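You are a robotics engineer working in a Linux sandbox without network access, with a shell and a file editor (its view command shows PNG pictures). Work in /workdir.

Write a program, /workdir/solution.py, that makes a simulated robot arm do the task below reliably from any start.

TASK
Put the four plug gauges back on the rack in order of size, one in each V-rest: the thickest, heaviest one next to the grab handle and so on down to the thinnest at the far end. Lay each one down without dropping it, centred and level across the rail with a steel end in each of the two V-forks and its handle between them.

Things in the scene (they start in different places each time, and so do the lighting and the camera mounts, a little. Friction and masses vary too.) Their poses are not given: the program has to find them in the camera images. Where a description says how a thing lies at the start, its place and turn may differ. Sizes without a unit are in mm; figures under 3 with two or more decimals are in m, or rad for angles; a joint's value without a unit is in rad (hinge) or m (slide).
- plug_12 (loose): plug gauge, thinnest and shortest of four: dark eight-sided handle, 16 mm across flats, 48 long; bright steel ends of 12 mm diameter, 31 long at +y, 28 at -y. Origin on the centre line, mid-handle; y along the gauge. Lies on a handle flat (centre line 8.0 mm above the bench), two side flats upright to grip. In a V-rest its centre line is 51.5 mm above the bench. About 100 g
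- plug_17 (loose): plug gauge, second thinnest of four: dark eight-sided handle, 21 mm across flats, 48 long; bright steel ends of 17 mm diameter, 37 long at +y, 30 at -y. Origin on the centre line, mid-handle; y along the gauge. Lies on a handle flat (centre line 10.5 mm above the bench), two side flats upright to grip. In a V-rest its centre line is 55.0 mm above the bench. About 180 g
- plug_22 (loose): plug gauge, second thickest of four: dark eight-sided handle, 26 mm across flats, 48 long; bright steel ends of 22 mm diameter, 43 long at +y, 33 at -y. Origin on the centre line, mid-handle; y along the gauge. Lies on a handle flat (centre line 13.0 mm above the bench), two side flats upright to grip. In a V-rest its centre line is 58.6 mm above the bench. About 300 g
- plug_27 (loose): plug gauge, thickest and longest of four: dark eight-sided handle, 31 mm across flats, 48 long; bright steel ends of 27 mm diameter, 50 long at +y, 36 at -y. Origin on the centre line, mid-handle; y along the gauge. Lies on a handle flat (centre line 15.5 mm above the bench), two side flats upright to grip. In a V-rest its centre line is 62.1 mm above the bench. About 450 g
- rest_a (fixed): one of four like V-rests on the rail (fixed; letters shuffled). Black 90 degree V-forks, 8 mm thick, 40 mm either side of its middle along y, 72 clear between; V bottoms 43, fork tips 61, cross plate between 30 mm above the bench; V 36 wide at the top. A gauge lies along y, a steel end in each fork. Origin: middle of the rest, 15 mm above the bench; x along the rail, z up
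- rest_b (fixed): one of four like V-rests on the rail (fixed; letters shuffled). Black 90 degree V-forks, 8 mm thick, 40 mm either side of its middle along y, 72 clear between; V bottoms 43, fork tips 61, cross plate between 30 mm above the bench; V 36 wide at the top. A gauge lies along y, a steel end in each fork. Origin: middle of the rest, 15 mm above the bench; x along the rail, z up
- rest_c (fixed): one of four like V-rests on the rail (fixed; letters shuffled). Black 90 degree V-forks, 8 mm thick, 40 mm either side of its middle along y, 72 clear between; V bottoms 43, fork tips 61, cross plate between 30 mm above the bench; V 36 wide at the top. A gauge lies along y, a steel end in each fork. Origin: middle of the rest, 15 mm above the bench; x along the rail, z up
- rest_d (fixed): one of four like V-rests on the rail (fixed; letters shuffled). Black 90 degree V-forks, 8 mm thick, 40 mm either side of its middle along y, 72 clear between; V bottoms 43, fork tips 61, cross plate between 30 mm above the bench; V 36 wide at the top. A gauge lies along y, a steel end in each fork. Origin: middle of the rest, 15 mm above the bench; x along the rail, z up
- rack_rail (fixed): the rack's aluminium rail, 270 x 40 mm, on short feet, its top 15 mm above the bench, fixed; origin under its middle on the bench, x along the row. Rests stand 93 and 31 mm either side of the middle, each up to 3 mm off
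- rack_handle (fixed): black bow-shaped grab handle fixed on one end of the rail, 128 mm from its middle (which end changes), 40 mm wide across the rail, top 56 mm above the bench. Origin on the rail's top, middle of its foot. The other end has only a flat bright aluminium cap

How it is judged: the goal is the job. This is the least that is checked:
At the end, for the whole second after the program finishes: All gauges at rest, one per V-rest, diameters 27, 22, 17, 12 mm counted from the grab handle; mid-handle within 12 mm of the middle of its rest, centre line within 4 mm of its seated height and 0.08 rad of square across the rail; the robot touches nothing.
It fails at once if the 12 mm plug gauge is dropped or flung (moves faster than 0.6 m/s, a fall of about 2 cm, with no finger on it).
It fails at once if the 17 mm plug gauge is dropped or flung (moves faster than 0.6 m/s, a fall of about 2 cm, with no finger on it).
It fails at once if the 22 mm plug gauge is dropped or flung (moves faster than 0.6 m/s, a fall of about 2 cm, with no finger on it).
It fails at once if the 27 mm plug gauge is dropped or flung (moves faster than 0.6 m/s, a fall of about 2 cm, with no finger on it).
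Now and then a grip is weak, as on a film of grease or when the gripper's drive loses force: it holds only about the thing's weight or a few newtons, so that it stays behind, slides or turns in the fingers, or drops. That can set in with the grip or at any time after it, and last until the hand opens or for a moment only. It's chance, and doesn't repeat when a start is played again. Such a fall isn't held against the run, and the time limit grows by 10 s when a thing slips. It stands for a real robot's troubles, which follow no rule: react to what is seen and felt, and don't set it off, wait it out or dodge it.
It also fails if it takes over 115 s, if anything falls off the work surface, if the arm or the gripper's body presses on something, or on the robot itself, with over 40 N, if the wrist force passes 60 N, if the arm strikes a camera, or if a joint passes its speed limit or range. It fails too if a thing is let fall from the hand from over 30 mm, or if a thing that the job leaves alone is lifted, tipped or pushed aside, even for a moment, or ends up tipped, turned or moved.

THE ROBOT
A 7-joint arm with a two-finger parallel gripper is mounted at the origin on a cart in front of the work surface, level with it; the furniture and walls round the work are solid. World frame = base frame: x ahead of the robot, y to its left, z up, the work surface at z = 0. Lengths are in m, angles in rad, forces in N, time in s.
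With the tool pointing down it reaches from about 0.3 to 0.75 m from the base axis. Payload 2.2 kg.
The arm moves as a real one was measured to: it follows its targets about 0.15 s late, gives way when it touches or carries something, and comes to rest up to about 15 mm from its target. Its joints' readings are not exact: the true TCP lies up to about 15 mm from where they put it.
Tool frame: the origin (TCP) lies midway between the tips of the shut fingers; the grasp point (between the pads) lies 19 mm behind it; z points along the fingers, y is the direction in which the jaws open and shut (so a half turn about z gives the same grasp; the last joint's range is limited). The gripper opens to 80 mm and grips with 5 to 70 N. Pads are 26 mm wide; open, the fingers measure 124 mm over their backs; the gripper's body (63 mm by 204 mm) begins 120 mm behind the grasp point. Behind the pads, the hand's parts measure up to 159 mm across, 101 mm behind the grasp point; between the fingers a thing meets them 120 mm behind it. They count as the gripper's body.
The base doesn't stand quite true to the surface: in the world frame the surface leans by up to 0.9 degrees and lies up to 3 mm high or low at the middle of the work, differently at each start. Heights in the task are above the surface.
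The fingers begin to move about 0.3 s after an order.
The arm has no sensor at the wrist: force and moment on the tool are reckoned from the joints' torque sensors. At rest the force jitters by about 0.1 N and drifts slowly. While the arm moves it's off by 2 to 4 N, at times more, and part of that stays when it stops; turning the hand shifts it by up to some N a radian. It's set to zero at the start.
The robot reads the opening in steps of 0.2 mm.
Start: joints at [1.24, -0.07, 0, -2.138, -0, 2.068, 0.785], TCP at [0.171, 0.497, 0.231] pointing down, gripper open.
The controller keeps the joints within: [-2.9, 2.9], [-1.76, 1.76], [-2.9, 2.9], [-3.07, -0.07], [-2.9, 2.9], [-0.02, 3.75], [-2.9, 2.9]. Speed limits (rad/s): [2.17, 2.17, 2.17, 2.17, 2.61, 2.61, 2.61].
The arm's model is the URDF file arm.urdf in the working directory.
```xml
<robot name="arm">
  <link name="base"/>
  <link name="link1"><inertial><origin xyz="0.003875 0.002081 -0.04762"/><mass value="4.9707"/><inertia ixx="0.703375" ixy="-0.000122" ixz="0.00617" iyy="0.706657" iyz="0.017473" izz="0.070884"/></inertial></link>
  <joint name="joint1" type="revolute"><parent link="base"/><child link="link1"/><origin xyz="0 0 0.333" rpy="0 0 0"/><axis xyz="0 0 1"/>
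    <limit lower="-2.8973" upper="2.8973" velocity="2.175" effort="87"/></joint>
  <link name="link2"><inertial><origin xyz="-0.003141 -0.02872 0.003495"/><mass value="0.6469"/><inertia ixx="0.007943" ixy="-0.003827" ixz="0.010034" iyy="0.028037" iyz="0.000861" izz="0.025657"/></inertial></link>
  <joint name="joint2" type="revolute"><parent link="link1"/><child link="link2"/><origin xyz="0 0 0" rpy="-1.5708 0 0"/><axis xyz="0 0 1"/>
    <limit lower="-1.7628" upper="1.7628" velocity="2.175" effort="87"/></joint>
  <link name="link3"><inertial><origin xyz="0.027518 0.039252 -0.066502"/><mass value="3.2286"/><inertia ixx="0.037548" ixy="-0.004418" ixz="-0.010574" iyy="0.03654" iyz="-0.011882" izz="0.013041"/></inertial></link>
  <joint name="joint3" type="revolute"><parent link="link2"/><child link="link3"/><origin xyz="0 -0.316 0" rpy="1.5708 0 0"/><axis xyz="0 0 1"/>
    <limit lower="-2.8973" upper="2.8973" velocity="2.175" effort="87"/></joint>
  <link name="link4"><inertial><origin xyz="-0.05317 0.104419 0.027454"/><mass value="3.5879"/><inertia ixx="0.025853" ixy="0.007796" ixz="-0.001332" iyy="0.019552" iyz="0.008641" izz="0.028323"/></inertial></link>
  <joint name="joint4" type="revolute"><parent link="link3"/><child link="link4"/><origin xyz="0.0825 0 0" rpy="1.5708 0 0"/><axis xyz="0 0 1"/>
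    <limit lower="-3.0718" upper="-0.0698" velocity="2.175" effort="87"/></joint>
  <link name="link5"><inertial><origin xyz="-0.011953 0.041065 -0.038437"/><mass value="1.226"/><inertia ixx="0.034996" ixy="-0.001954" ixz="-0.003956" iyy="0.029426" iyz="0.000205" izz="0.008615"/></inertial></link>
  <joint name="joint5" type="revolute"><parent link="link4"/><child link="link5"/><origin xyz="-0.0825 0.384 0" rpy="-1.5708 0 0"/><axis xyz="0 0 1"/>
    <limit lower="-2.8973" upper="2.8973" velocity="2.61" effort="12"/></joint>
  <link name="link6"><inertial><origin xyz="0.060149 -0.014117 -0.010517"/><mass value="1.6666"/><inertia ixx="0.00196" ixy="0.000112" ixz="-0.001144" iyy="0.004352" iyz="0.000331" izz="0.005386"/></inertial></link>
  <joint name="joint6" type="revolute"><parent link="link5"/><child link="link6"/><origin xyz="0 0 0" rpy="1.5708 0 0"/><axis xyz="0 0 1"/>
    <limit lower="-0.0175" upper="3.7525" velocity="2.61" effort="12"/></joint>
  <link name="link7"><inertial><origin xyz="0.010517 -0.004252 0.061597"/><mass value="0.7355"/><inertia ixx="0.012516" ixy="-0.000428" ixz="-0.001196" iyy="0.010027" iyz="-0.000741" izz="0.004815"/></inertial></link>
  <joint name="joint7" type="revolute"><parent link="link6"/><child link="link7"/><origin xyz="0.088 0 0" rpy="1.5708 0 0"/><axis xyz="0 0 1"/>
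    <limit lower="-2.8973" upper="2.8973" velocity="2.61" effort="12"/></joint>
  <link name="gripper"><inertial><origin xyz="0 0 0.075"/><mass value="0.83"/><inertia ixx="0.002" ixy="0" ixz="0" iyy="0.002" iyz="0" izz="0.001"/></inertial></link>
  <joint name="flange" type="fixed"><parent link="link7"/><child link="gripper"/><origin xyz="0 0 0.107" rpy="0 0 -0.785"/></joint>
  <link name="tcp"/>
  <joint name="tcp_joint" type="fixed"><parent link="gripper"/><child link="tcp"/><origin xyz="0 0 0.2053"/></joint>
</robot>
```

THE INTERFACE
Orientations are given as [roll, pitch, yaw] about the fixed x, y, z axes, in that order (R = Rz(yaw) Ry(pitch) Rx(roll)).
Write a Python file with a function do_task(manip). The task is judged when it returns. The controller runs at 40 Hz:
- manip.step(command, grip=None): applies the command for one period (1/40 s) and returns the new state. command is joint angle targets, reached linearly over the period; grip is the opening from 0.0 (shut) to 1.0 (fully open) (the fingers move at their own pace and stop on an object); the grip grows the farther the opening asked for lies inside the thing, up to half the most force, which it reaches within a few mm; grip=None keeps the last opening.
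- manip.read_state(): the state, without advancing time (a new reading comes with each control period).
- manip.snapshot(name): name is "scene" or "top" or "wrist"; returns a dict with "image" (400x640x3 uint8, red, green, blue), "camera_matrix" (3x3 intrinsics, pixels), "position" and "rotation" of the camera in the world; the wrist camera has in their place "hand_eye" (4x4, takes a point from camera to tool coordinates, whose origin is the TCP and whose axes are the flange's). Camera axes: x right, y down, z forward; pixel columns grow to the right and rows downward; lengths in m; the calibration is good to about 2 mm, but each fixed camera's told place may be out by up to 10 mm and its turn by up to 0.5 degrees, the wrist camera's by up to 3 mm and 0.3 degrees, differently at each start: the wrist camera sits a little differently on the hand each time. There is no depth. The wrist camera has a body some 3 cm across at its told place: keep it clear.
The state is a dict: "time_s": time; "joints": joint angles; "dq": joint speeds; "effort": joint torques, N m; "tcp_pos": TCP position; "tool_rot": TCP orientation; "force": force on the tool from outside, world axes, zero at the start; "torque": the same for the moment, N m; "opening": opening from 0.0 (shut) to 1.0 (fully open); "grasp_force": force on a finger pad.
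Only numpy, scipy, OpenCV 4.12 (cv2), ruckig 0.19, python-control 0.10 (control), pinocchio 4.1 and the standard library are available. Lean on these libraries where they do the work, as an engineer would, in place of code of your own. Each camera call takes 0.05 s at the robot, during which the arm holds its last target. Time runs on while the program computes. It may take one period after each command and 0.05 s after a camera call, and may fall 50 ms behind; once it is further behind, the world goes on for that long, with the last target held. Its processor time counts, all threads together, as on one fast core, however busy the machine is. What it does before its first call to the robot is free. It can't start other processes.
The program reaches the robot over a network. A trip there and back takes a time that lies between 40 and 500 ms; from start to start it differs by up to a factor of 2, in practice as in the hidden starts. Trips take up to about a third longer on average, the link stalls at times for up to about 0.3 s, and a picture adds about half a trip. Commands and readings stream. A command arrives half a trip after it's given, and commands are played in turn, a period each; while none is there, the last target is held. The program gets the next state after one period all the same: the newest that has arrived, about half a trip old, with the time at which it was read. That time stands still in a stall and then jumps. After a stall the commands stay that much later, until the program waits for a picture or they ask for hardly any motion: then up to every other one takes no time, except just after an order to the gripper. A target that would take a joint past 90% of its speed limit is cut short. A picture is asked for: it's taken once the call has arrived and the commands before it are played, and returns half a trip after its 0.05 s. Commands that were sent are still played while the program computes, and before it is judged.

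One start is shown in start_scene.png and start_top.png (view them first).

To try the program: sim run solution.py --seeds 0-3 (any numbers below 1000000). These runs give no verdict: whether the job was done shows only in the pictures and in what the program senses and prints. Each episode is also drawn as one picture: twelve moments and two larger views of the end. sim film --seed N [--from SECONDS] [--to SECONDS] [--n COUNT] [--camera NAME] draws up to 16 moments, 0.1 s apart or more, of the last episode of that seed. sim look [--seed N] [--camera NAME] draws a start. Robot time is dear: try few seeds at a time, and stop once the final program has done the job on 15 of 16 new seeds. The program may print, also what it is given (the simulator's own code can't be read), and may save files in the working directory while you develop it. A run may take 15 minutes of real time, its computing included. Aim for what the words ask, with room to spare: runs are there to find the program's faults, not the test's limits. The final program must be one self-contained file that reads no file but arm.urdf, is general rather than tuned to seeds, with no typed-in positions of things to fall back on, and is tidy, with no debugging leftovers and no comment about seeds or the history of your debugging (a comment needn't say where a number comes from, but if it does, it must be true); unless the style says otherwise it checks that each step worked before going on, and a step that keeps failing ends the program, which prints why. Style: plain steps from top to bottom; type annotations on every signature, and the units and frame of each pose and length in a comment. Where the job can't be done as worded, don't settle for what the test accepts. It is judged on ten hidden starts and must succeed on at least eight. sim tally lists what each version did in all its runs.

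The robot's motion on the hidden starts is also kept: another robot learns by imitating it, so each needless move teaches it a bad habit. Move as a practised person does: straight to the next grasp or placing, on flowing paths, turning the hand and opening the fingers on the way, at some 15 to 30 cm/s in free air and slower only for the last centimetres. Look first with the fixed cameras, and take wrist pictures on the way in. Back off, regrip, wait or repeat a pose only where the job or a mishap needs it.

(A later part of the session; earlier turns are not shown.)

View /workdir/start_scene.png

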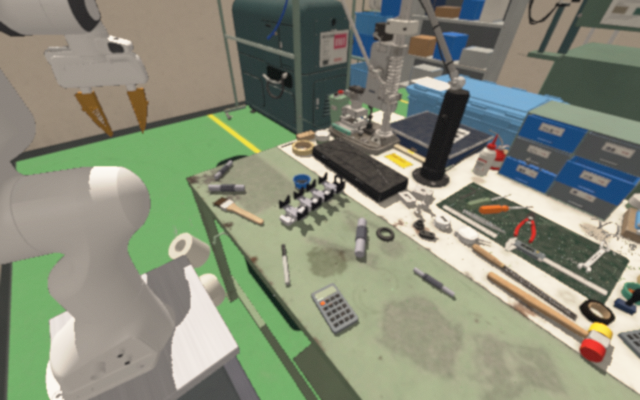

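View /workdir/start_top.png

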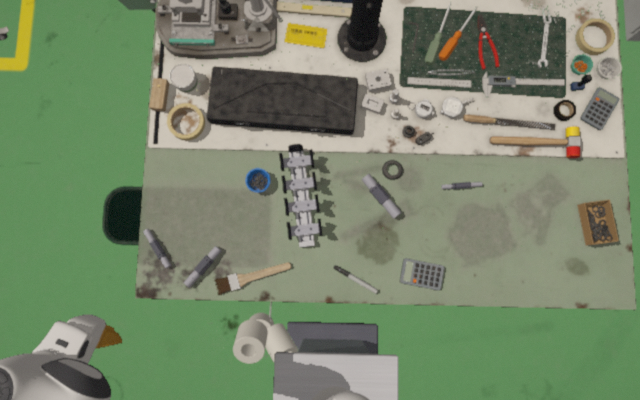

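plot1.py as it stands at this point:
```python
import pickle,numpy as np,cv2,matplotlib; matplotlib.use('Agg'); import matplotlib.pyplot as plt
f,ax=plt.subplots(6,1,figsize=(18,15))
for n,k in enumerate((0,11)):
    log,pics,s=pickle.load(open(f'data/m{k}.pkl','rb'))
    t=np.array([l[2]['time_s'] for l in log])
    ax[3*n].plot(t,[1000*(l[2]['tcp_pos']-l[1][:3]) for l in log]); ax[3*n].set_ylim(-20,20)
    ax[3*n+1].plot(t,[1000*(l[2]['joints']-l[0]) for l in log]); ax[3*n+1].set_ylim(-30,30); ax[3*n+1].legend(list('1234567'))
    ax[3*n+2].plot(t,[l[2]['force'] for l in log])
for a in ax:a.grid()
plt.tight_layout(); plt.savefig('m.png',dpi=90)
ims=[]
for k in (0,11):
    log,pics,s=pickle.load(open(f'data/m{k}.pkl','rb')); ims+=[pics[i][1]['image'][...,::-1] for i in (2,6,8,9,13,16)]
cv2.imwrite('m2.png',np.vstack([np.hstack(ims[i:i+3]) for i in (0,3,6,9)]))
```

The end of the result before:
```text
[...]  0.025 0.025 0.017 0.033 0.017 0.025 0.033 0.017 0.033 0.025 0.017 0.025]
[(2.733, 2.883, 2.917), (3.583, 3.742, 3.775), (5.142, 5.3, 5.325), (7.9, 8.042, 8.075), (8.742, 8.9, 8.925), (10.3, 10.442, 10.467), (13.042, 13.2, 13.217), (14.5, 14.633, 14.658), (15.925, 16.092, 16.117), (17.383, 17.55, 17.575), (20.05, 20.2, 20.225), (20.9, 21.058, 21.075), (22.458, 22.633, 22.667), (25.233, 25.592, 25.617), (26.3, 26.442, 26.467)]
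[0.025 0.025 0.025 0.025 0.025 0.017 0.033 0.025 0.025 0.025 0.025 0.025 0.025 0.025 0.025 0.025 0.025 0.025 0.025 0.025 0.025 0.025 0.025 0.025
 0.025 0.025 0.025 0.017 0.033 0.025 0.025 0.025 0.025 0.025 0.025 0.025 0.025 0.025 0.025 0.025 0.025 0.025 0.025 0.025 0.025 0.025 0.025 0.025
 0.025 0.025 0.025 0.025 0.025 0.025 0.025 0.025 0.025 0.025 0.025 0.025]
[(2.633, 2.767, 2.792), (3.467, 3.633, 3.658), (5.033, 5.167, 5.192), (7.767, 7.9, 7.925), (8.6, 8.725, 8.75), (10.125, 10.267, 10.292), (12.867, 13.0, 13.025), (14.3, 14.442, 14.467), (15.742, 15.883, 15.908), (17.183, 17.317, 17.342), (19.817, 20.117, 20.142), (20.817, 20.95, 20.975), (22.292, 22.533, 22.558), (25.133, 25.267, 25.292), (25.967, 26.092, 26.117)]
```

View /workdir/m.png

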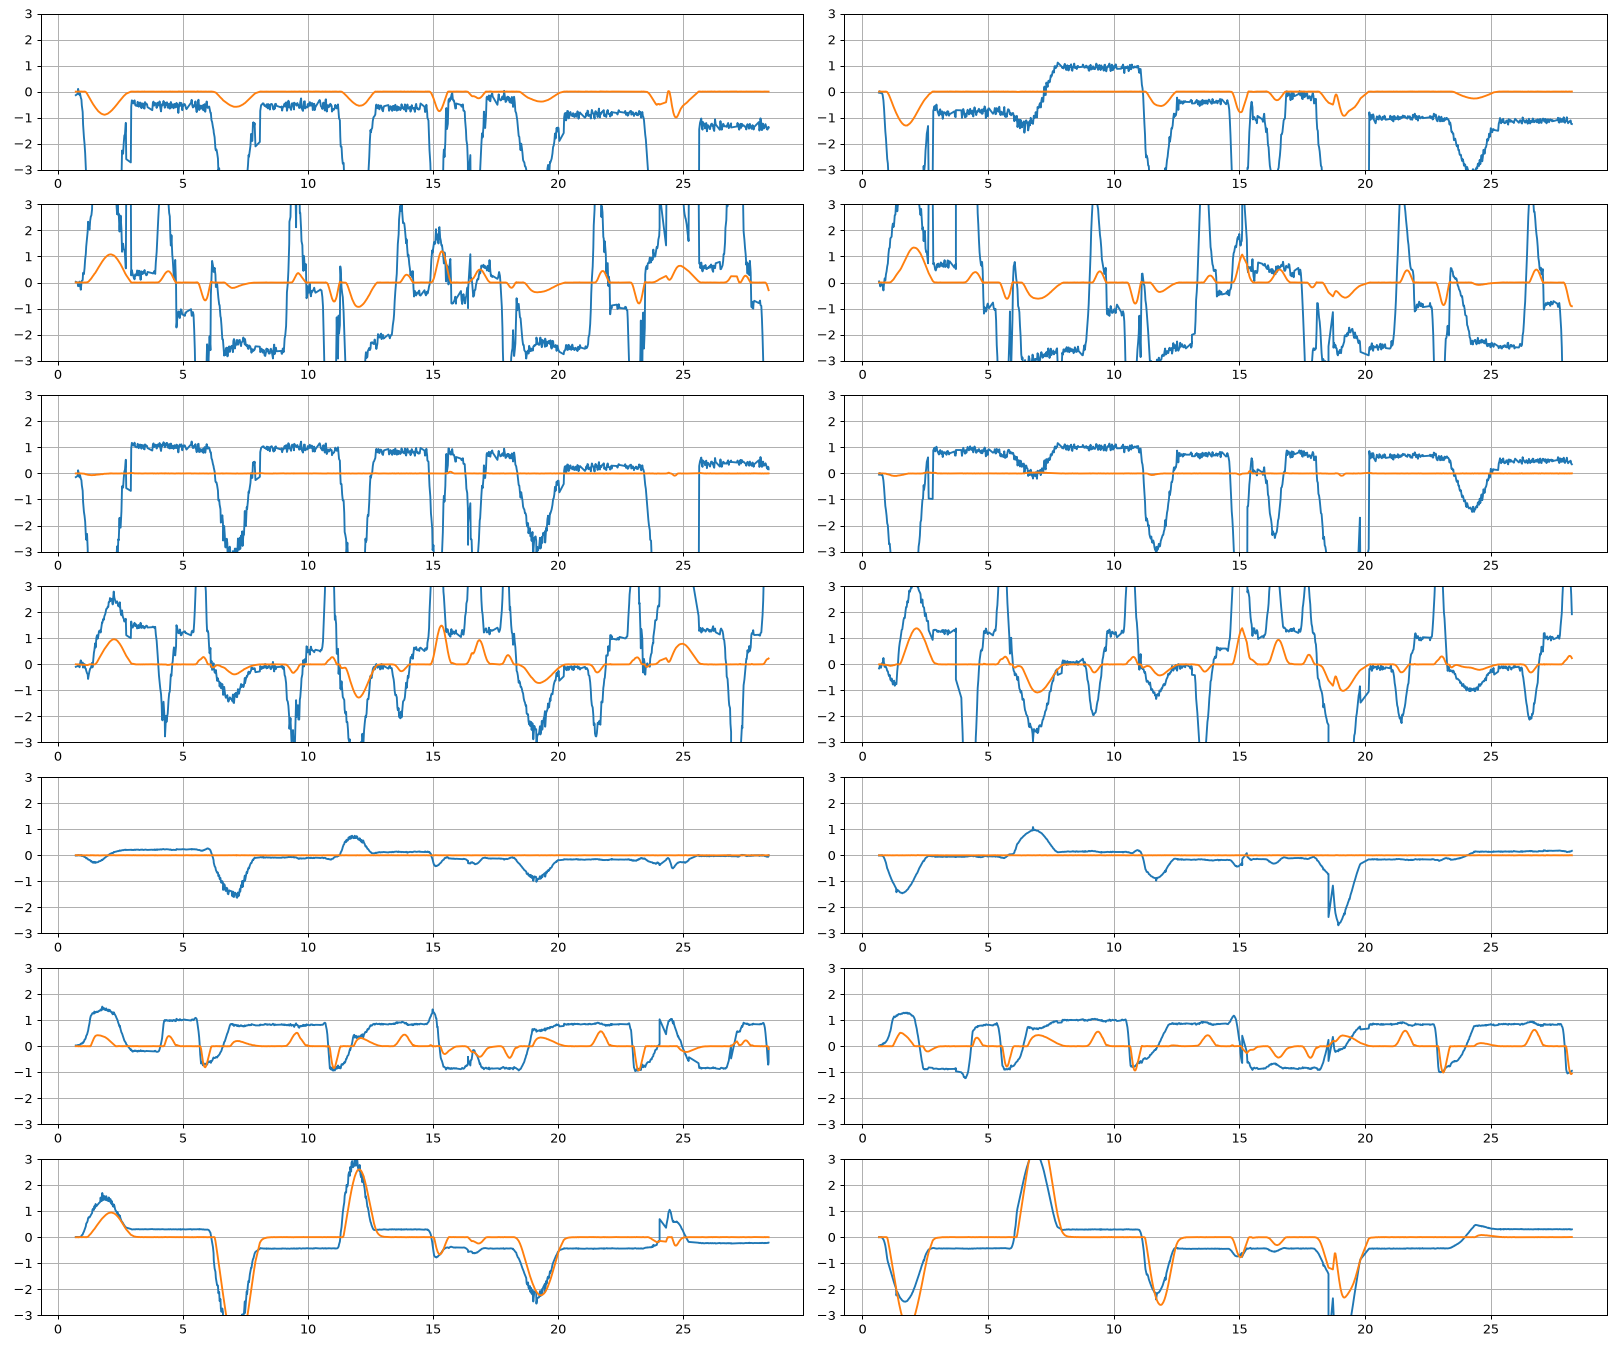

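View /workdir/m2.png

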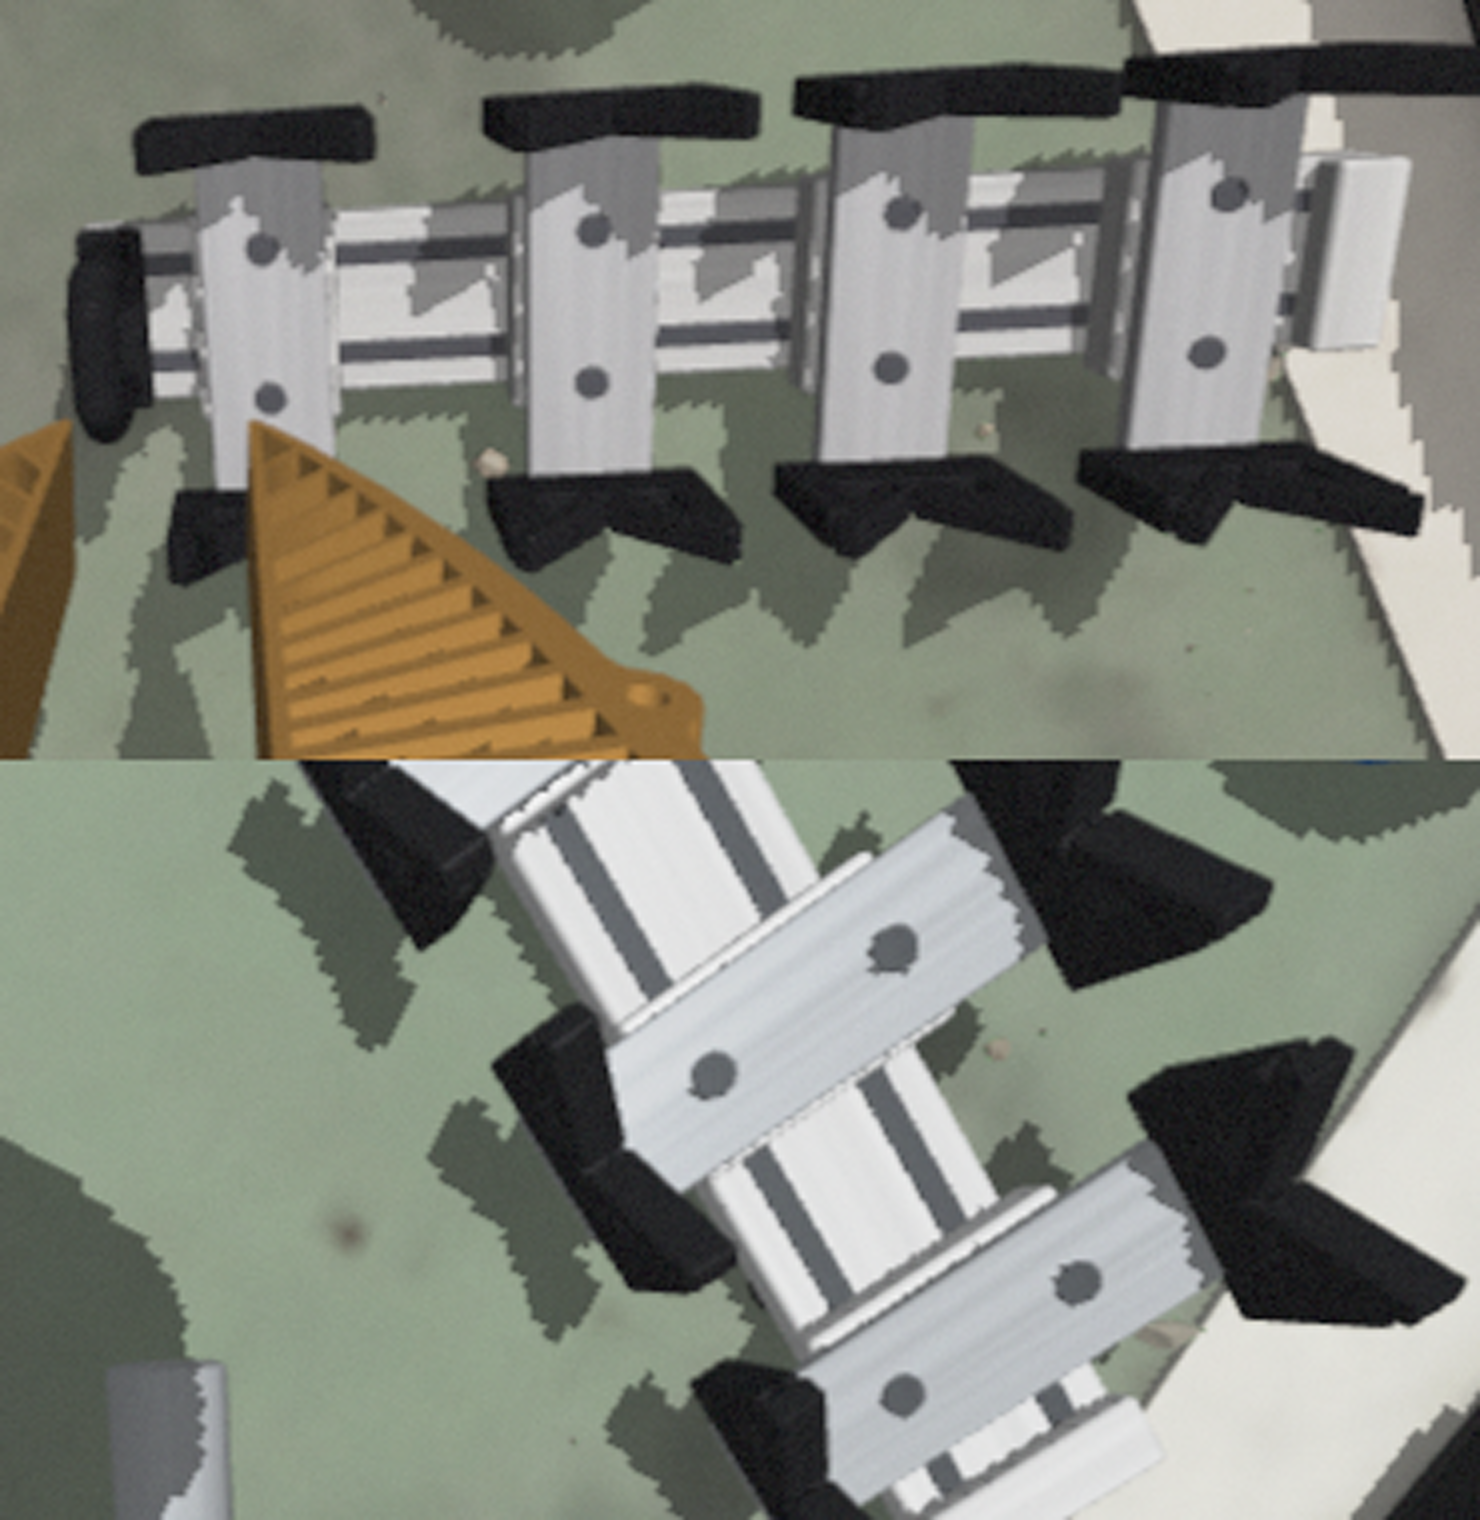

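```bash
cd /workdir; cat > ident2.py <<'E'
import pickle,numpy as np,cv2,matplotlib; matplotlib.use('Agg'); import matplotlib.pyplot as plt
import pinocchio as pin
from scipy.optimize import least_squares
np.set_printoptions(precision=3,suppress=True,linewidth=150)
M=pin.buildModelFromUrdf('arm.urdf'); D=M.createData(); FR=M.getFrameId('tcp'); FG=M.getFrameId('gripper')
f,ax=plt.subplots(7,2,figsize=(18,15))
for n,k in enumerate((0,11)):
    log,pics,s=pickle.load(open(f'data/m{k}.pkl','rb'))
    t=np.array([l[2]['time_s'] for l in log]); qc=np.array([l[0] for l in log]); q=np.array([l[2]['joints'] for l in log]); dq=np.array([l[2]['dq'] for l in log])
    N=len(t); tc=np.zeros(N); br=[0]+[p[5] for p in pics[1:]]+[N]; ok=np.ones(N,bool)
    for a,b in zip(br,br[1:]):
        i=np.arange(a,b); off=t[i]-i*.025; tc[i]=i*.025+np.percentile(off,70); ok[a:a+6]=False
        if np.ptp(off)>.06: ok[a:b]=False
    J=np.array([pin.computeFrameJacobian(M,D,x,FG,pin.LOCAL_WORLD_ALIGNED).copy() for x in q]); Ms=np.array([pin.crba(M,D,x).copy() for x in q])
    from scipy.signal import savgol_filter
    ddq=savgol_filter(dq,9,2,deriv=1,delta=.025,axis=0); mov=(abs(dq)>.012)&ok[:,None]
    A=np.einsum('nki,nkj->nij',J[:,:3],J[:,:3]); B=np.einsum('nki,nkj->nij',J[:,3:],J[:,3:])
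    def model(p):
        e=np.array([np.interp(t-p[0],tc,qc[:,j]) for j in range(7)]).T-q
        mv=lambda A,v:np.einsum('nij,nj->ni',A,v)
        return e*np.array([40,30,50,25,35,25,10])+mv(p[1]*A+p[2]*B,e)-mv(p[3]*A+p[4]*B,dq)-p[5:12]*dq-p[12]*mv(Ms,ddq)
    res=lambda p:np.r_[(model(p)-p[13:20]*np.sign(dq)-p[20:27])[mov],.1*p[20:27],.01*(p[5:12]-3),.01*p[13:20]]
    r=least_squares(res,np.r_[.08,750,15,37,2,4,6,5,5,3,2,1,1,np.ones(7),np.zeros(7)],loss='soft_l1',f_scale=.1,x_scale='jac'); p=r.x
    print(p[:5],p[5:12],p[12],p[13:20],p[20:],np.median(abs(r.fun)),sep='\n')
    tau=model(p); tau[~ok]=np.nan
    for j in range(7): ax[j,n].plot(t,tau[:,j],t,dq[:,j]*2); ax[j,n].set_ylim(-3,3); ax[j,n].grid()
plt.tight_layout(); plt.savefig('m.png',dpi=80)
E
python ident2.py
```

View /workdir/m.png

```text
[  0.142 427.018  10.316  14.582   1.308]
[ 4.845  5.531 -2.269  5.067  3.     1.664  1.109]
0.6648848440460943
[ 0.763  1.115  0.593  0.465 -0.     0.865  0.298]
[-0.008 -0.661  0.297  0.249 -0.    -0.031 -0.044]
0.06504424259837596
[  0.132 713.455  11.9    31.21    1.493]
[ 4.685  6.719 -5.21   5.685  3.     2.009  1.09 ]
1.0476675358293912
[1.117 1.426 0.888 0.577 0.    0.811 0.334]
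[-0.011 -0.939  0.358  0.487 -0.     0.001 -0.051]
0.061841715532407825
```

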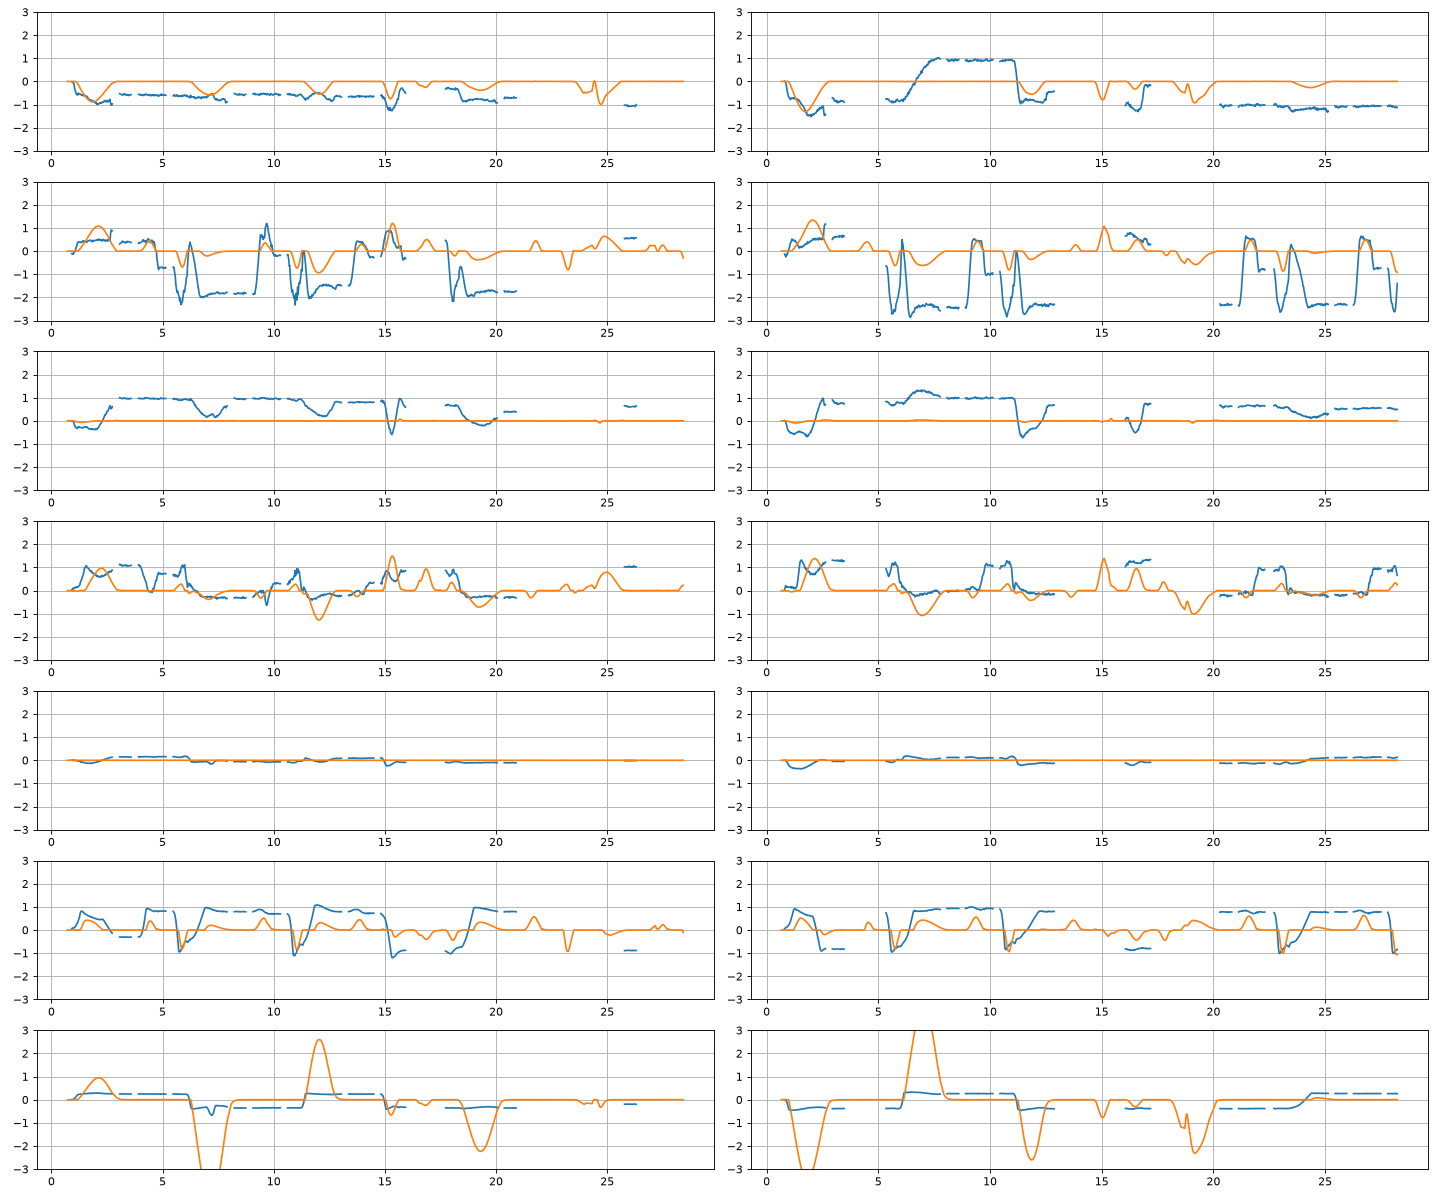

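```bash
cd /workdir; cat > fitv.py <<'E'
import numpy as np, cv2, pickle, time
from dataclasses import dataclass
from scipy.spatial.transform import Rotation
BLACK,HANDLE,STEEL,FINGER,COVER=range(5)
def frame(p,rpy):
    T=np.eye(4); T[:3,:3]=Rotation.from_euler('xyz',rpy).as_matrix(); T[:3,3]=p; return T
def apply(T,p): return p@T[:3,:3].T+T[:3,3]
def nudge(T,d):
    N=np.eye(4); N[:3,:3]=cv2.Rodrigues(np.array(d[3:6],float))[0]; N[:3,3]=d[:3]; return T@N
class View:
    def __init__(s,img,K,T):
        s.img=img; s.K=K; s.T=T; s.P=K@np.linalg.inv(T)[:3]
        r,g,b=cv2.split(cv2.log(cv2.GaussianBlur(img.astype(np.float32),(0,0),.6)+15)); l=(r+g+b)/3; c=4*(b-g)
        s.tones=[-np.minimum(l,np.log(95.)).astype(np.float32),c-.6*l,c+.4*l,1.5*(r-b)+1.5*(r-g)]
        s.fingers=cv2.dilate(((r-b>.38)&(r-g>.12)).astype(np.uint8),np.ones((5,5),np.uint8))>0
    def project(s,p):
        u=p@s.P[:,:3].T+s.P[:,3]; return u[:,:2]/u[:,2:]
def outline(view,solids,spacing=3.):
    V=np.vstack([v for v,_ in solids]); U=view.project(V); first=np.cumsum([0]+[len(v) for v,_ in solids])
    label=np.full(view.fingers.shape,255,np.uint8); A,B,S,N,TN=[],[],[],[],[]
    far=[-np.linalg.norm(v.mean(0)-view.T[:3,3])+(t==COVER) for v,t in solids]
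    for k in np.argsort(far):
        tone=solids[k][1]
        h=first[k]+cv2.convexHull(U[first[k]:first[k+1]].astype(np.float32),returnPoints=False)[:,0]; h2=np.roll(h,-1)
        cv2.fillConvexPoly(label,np.round(U[h]*16).astype(np.int32),int(tone),shift=4)
        if tone==COVER: continue
        d=U[h2]-U[h]; l=np.linalg.norm(d,axis=1)+1e-9; cum=np.r_[0,np.cumsum(l)]
        at=np.arange(spacing/2,cum[-1],spacing); i=np.searchsorted(cum,at)-1
        A.append(h[i]);B.append(h2[i]);S.append((at-cum[i])/l[i]);N.append(np.c_[d[i,1],-d[i,0]]/l[i,None]);TN.append(np.full(len(i),tone))
    A,B,S,N,TN=map(np.concatenate,(A,B,S,N,TN))
    W=np.zeros((len(A),len(V))); W[np.arange(len(A)),A]=1-S; W[np.arange(len(A)),B]=S
    u=view.project(W@V); H,Wd=label.shape
    keep=(u>4).all(1)&(u<[Wd-5,H-5]).all(1); W,u,N,TN=W[keep],u[keep],N[keep],TN[keep]
    i,o=np.round(u-1.5*N).astype(int),np.round(u+2.5*N).astype(int)
    keep=(label[i[:,1],i[:,0]]==TN)&(label[o[:,1],o[:,0]]!=TN)&(label[o[:,1],o[:,0]]!=COVER)
    return W[keep],u[keep],N[keep],TN[keep]
def unhidden(view,u,TN):
    i=np.round(u).astype(int); return (TN==FINGER)|~view.fingers[i[:,1],i[:,0]]
def edges(view,u,N,TN,reach):
    s=np.arange(-reach-1,reach+1.01,.5); xy=(u[:,None]+s[None,:,None]*N[:,None]).astype(np.float32)
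    prof=np.zeros(xy.shape[:2],np.float32)
    for t in np.unique(TN): prof[TN==t]=cv2.remap(view.tones[t],xy[TN==t],None,cv2.INTER_LINEAR,borderMode=cv2.BORDER_REPLICATE)
    g=prof[:,:-4]-prof[:,4:]; s=s[2:-2]
    k=np.clip((g*np.exp(-.5*(s/reach)**2)).argmax(1),1,len(s)-2); r=np.arange(len(k)); a,b,c=g[r,k-1],g[r,k],g[r,k+1]
    return s[k]+.5*np.clip(.5*(c-a)/np.maximum(2*b-a-c,1e-6),-1,1),(b>.15)&(b>=a)&(b>=c)
def fit(view,shape,p0,sig,start=None,reaches=(6,4,3,2,2),spacing=3.):
    p=np.array(p0 if start is None else start,float); sig=np.array(sig); V=lambda p:np.vstack([v for v,_ in shape(p)])
    for reach in reaches:
        W,u,N,TN=outline(view,shape(p),spacing); k=unhidden(view,u,TN); W,u,N,TN=W[k],u[k],N[k],TN[k]
        r,ok=edges(view,u,N,TN,reach)
        J=np.stack([((view.project(W@V(p+1e-3*e))-u)*N).sum(1)*1e3 for e in np.diag(sig)],1)
        d=np.zeros(len(p))
        for _ in range(5):
            w=ok/(1+((r-J@d)/(reach/4))**2)**2/1.**2
            H=J.T@(w[:,None]*J)+np.eye(len(p)); d=np.linalg.solve(H,J.T@(w*r)-(p-p0)/sig)
        p=p+d*sig
    res=r-J@d
    return p,np.mean(ok&(abs(res)<1)),(u,N,res,ok,np.sqrt(np.diag(np.linalg.inv(H)))*sig,W,r)
def search(view,shape,starts,reach):
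    R=reach; best=(-1,); grads={}
    for p in starts:
        W,u,N,TN=outline(view,shape(p),6.)
        for t in np.unique(TN):
            if t not in grads:
                b=cv2.GaussianBlur(view.tones[t],(0,0),1.5); g=[cv2.Sobel(b,cv2.CV_32F,1-a,a)/8 for a in (0,1)]
                n=(~view.fingers)/(cv2.magnitude(*g)+.06); grads[t]=[np.pad(x*n,R) for x in g]
        sc=np.zeros((R+1,R+1),np.float32)
        for (x,y),(a,b),t in zip(np.round(u).astype(int),N.astype(np.float32),TN):
            w=np.s_[y:y+2*R+1:2,x:x+2*R+1:2]; sc+=np.maximum(-a*grads[t][0][w]-b*grads[t][1][w],0)**2
        i,j=np.unravel_index(sc.argmax(),sc.shape)
        if sc[i,j]/len(u)>best[0]: best=(sc[i,j]/len(u),np.array(p,float),np.array([2*j-R,2*i-R]))
    s,p,shift=best; c=lambda p:view.project(np.vstack([v for v,_ in shape(p)])).mean(0)
    J=np.stack([(c(p+1e-3*e)-c(p))*1e3 for e in np.eye(len(p))[:2]],1); p[:2]+=np.linalg.solve(J,shift)
    return p,s
def prism(r,n,y0,y1):
    a=(np.arange(n)+.5)*2*np.pi/n; return np.array([(r*np.cos(t),y,r*np.sin(t)) for y in (y0,y1) for t in a])
def gauge_solids(d,a,lp,lm): return [(prism(a/2/np.cos(np.pi/8),8,-.024,.024),HANDLE),(prism(d/2,24,.024,.024+lp),STEEL),(prism(d/2,24,-.024,-.024-lm),STEEL)]
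def moved(T,solids): return [(apply(T,v),t) for v,t in solids]
def fork_solids(prof): return [(np.array([(sx*x,sy*y,z) for x,z in prof for y in (.036,.044)]),BLACK) for sx in (1,-1) for sy in (1,-1)]
def draw(view,info,z=3,box=None):
    im=cv2.resize(view.img[...,::-1],None,fx=z,fy=z,interpolation=cv2.INTER_CUBIC); u,N,res,ok=info[:4]
    for p,r,o in zip(u,res,ok): cv2.circle(im,tuple(np.round(((p+.5)*z-.5)*16).astype(int)),16,(0,255,0) if o and abs(r)<1 else (0,0,255),-1,shift=4)
    return im if box is None else im[box[1]*z:box[3]*z,box[0]*z:box[2]*z]
def wview(im,st): return View(im['image'],im['camera_matrix'],frame(st['tcp_pos'],st['tool_rot'])@im['hand_eye'])
G=[(.012,.016,.031,.028),(.017,.021,.037,.030),(.022,.026,.043,.033),(.027,.031,.050,.036)]
E
cat > t1.py <<'E'
from fitv import *
np.set_printoptions(precision=2,suppress=True,linewidth=170); cv2.setNumThreads(1)
ims=[];rims=[]
prof=[(0,.043),(.018,.061),(.021,.061),(.022,.05),(.02,.024),(0,.024)]
for k in (0,11):
    log,pics,s=pickle.load(open(f'data/m{k}.pkl','rb'))
    for n,p in enumerate(pics[1:]):
        t=time.time(); v=wview(p[1],p[2]); g=p[3]
        if p[0]=='g':
            gs=G[int(g[4])]; T=frame([g[1],g[2],gs[1]/2],[0,0,g[3]]); S=gauge_solids(*gs); shape=lambda p:moved(nudge(T,p),S)
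            st,sc=search(v,shape,[[0,0,z,0,0,0] for z in (-.012,0,.012)],40)
            q,ql,info=fit(v,shape,np.zeros(6),[.02,.02,.02,.015,.015,.1],st)
            print(k,n,'g',int(g[4]),round(sc,2),round(ql,2),nudge(T,q)[:3,3]*1000-[0,0,gs[1]*500],q[3:]*1000,info[4]*1000,round(time.time()-t,3))
            if n%3==1: ims.append(draw(v,info,3,(260,100,380,320)))
        else:
            T=frame([g[1],g[2],0],[0,0,g[3]])
            def shape(p):
                S=fork_solids(p[10:].reshape(-1,2)); R=nudge(T,p)
                return [(apply(R,v+[x+o,0,0]),t) for x,o in zip((-.093,-.031,.031,.093),p[6:10]) for v,t in S]
            p0=np.r_[np.zeros(10),np.ravel(prof)]
            st,sc=search(v,shape,[p0+z*np.eye(22)[2] for z in (-.012,0,.012)],36)
            q,ql,info=fit(v,shape,p0,np.r_[.02,.02,.02,.015,.015,.1,[.002]*4,1e-6,1e-6,1e-6,1e-6,.003,1e-6,.003,.005,.003,.005,1e-6,.005],st,(6,4,3,2,2,2,2))
            print(k,n,'r',round(sc,2),round(ql,2),nudge(T,q)[:3,3]*1000,q[3:10]*1000,q[14:]*1000,round(time.time()-t,3))
            if n in(7,8): rims.append(draw(v,info,3,(40,100,640,300)))
cv2.imwrite('m.png',np.hstack(ims[:5])); cv2.imwrite('m2.png',np.vstack(rims[1:]))
E
python t1.py
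```

View /workdir/m.png

View /workdir/m2.png

```text
0 0 g 3 0.39 0.83 [472.38 464.56  10.9 ] [ 6.01 -1.2   5.05] [ 0.12  0.31  0.95 11.74 14.32  2.6 ] 0.048
0 1 g 3 0.36 0.87 [471.15 463.38  11.15] [ 4.75 -1.04 12.  ] [ 0.12  0.27  0.88 11.39 14.46  2.75] 0.031
0 2 g 3 0.35 0.77 [469.97 463.99  11.41] [ 9.9  -0.51 12.33] [ 0.1   0.19  0.52  7.01 14.14  2.2 ] 0.033
0 3 g 0 0.33 0.84 [565.84 285.95   9.48] [-1.51  0.34 53.55] [ 0.15  0.45  1.55 14.3  14.68  4.26] 0.026
0 4 g 0 0.35 0.83 [565.84 285.99   9.58] [-1.94 -0.21 37.94] [ 0.15  0.5   1.65 14.33 14.67  4.29] 0.028
0 5 g 0 0.31 0.83 [564.62 287.54   9.71] [-3.52 -0.14 39.88] [ 0.11  0.37  1.09 13.56 14.48  3.14] 0.03
0 6 r 0.22 0.82 [564.81  80.36   6.45] [23.51  6.57 34.07 -1.46 -0.43  1.17  0.65] [20.34 61.   20.69 50.09 20.73 30.71  0.   32.15] 0.097
0 7 r 0.2 0.78 [564.74  81.76   6.42] [19.64 11.41 36.91 -1.63 -0.52  1.82  0.26] [21.15 61.   22.   50.   21.19 31.25 -0.   32.29] 0.098
0 8 r 0.17 0.82 [561.44  75.89   4.41] [27.82 12.42 35.4  -0.99 -0.78  1.24  0.47] [21.26 61.   22.   50.   21.28 31.07 -0.   32.09] 0.091
0 9 r 0.23 0.71 [559.63  73.33   2.37] [22.77  7.57 33.45 -0.97 -0.31  0.73  0.49] [20.89 61.   21.19 49.87 20.97 32.39 -0.   34.56] 0.091
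0 10 g 2 0.36 0.83 [555.29 -83.57   6.02] [ 5.72 -2.85 37.55] [ 0.14  0.38  1.1  11.8  14.15  3.38] 0.027
0 11 g 2 0.38 0.78 [555.48 -83.39   6.53] [ 5.19 -2.72 29.81] [ 0.14  0.38  1.07 12.21 14.27  3.5 ] 0.027
0 12 g 2 0.34 0.82 [555.36 -81.55   6.07] [ 6.77 -3.75 31.25] [ 0.1   0.34  0.81 10.59 13.64  2.55] 0.031
0 13 g 1 0.37 0.75 [ 551.76 -367.22    5.  ] [ 2.01  0.76 10.88] [ 0.15  0.52  1.45 13.52 14.58  4.03] 0.026
0 14 g 1 0.39 0.72 [ 551.19 -366.51    5.05] [ 1.72  1.24 12.26] [ 0.16  0.6   1.61 13.68 14.64  4.32] 0.029
0 15 g 1 0.39 0.79 [ 551.74 -364.56    5.37] [ 1.95  1.71 13.32] [ 0.11  0.43  1.07 12.57 14.25  2.92] 0.029
11 0 g 3 0.41 0.69 [613.4  382.27  -1.53] [ 0.98 -0.24 16.84] [ 0.14  0.54  1.41 13.54 14.38  3.02] 0.033
11 1 g 3 0.41 0.77 [611.97 381.06   0.53] [ 3.64 -0.41  4.23] [ 0.13  0.47  1.17 12.37 14.39  2.88] 0.03
11 2 g 3 0.31 0.71 [610.1  382.2    0.95] [ 7.64 -1.43  6.15] [ 0.11  0.36  0.88 11.03 14.24  2.37] 0.032
11 3 g 1 0.39 0.78 [493.96 320.18  -2.35] [-1.33  0.36 18.12] [ 0.13  0.42  1.44 14.42 14.72  3.91] 0.028
11 4 g 1 0.36 0.75 [494.19 320.96  -1.95] [-2.64  0.04 37.11] [ 0.13  0.38  1.42 14.22 14.72  3.65] 0.025
11 5 g 1 0.32 0.8 [492.64 322.45  -2.1 ] [-2.39 -0.26 39.23] [ 0.1   0.28  1.1  13.54 13.96  2.95] 0.027
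11 6 r 0.21 0.78 [594.02 144.48   0.31] [28.54 16.65 41.31 -1.44 -0.38 -1.27  2.85] [20.81 61.   20.93 49.73 20.83 31.45 -0.   34.65] 0.094
11 7 r 0.18 0.75 [593.27 145.69   0.11] [29.21 23.   45.08 -1.66 -0.33 -1.49  3.26] [20.92 61.   21.05 50.05 20.85 31.73 -0.   33.82] 0.097
11 8 r 0.14 0.6 [590.43 140.43  -2.66] [22.68 10.52 42.58 -0.67  0.26 -1.78  1.98] [21.1  61.   20.8  49.88 21.02 31.44 -0.   31.48] 0.095
11 9 r 0.15 0.55 [587.18 137.9   -7.82] [27.91 -3.82 42.65  0.11 -0.17 -1.32  1.17] [19.59 61.   20.28 49.98 20.43 30.32 -0.   32.29] 0.09
11 10 g 0 0.38 0.79 [ 535.57 -150.94    0.66] [ 1.25  0.45 57.79] [ 0.14  0.62  2.04 14.6  14.86  4.39] 0.025
11 11 g 0 0.4 0.8 [ 535.68 -151.01    1.22] [ 2.01  0.59 47.23] [ 0.14  0.62  2.   14.46 14.87  4.27] 0.028
11 12 g 0 0.38 0.78 [ 535.48 -149.18    0.59] [ 1.83  0.44 50.47] [ 0.12  0.51  1.43 14.11 14.74  3.36] 0.027
11 13 g 2 0.47 0.78 [ 479.63 -206.79    0.75] [-1.79 -0.68 15.41] [ 0.13  0.46  1.26 13.37 14.58  3.26] 0.029
11 14 g 2 0.47 0.73 [ 479.64 -206.54    1.22] [-3.02 -0.34 15.8 ] [ 0.13  0.38  1.15 13.59 14.63  3.51] 0.03
11 15 g 2 0.39 0.84 [ 479.72 -204.57    1.18] [-3.47  0.39 18.32] [ 0.1   0.28  0.74 11.84 14.39  2.4 ] 0.03
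```

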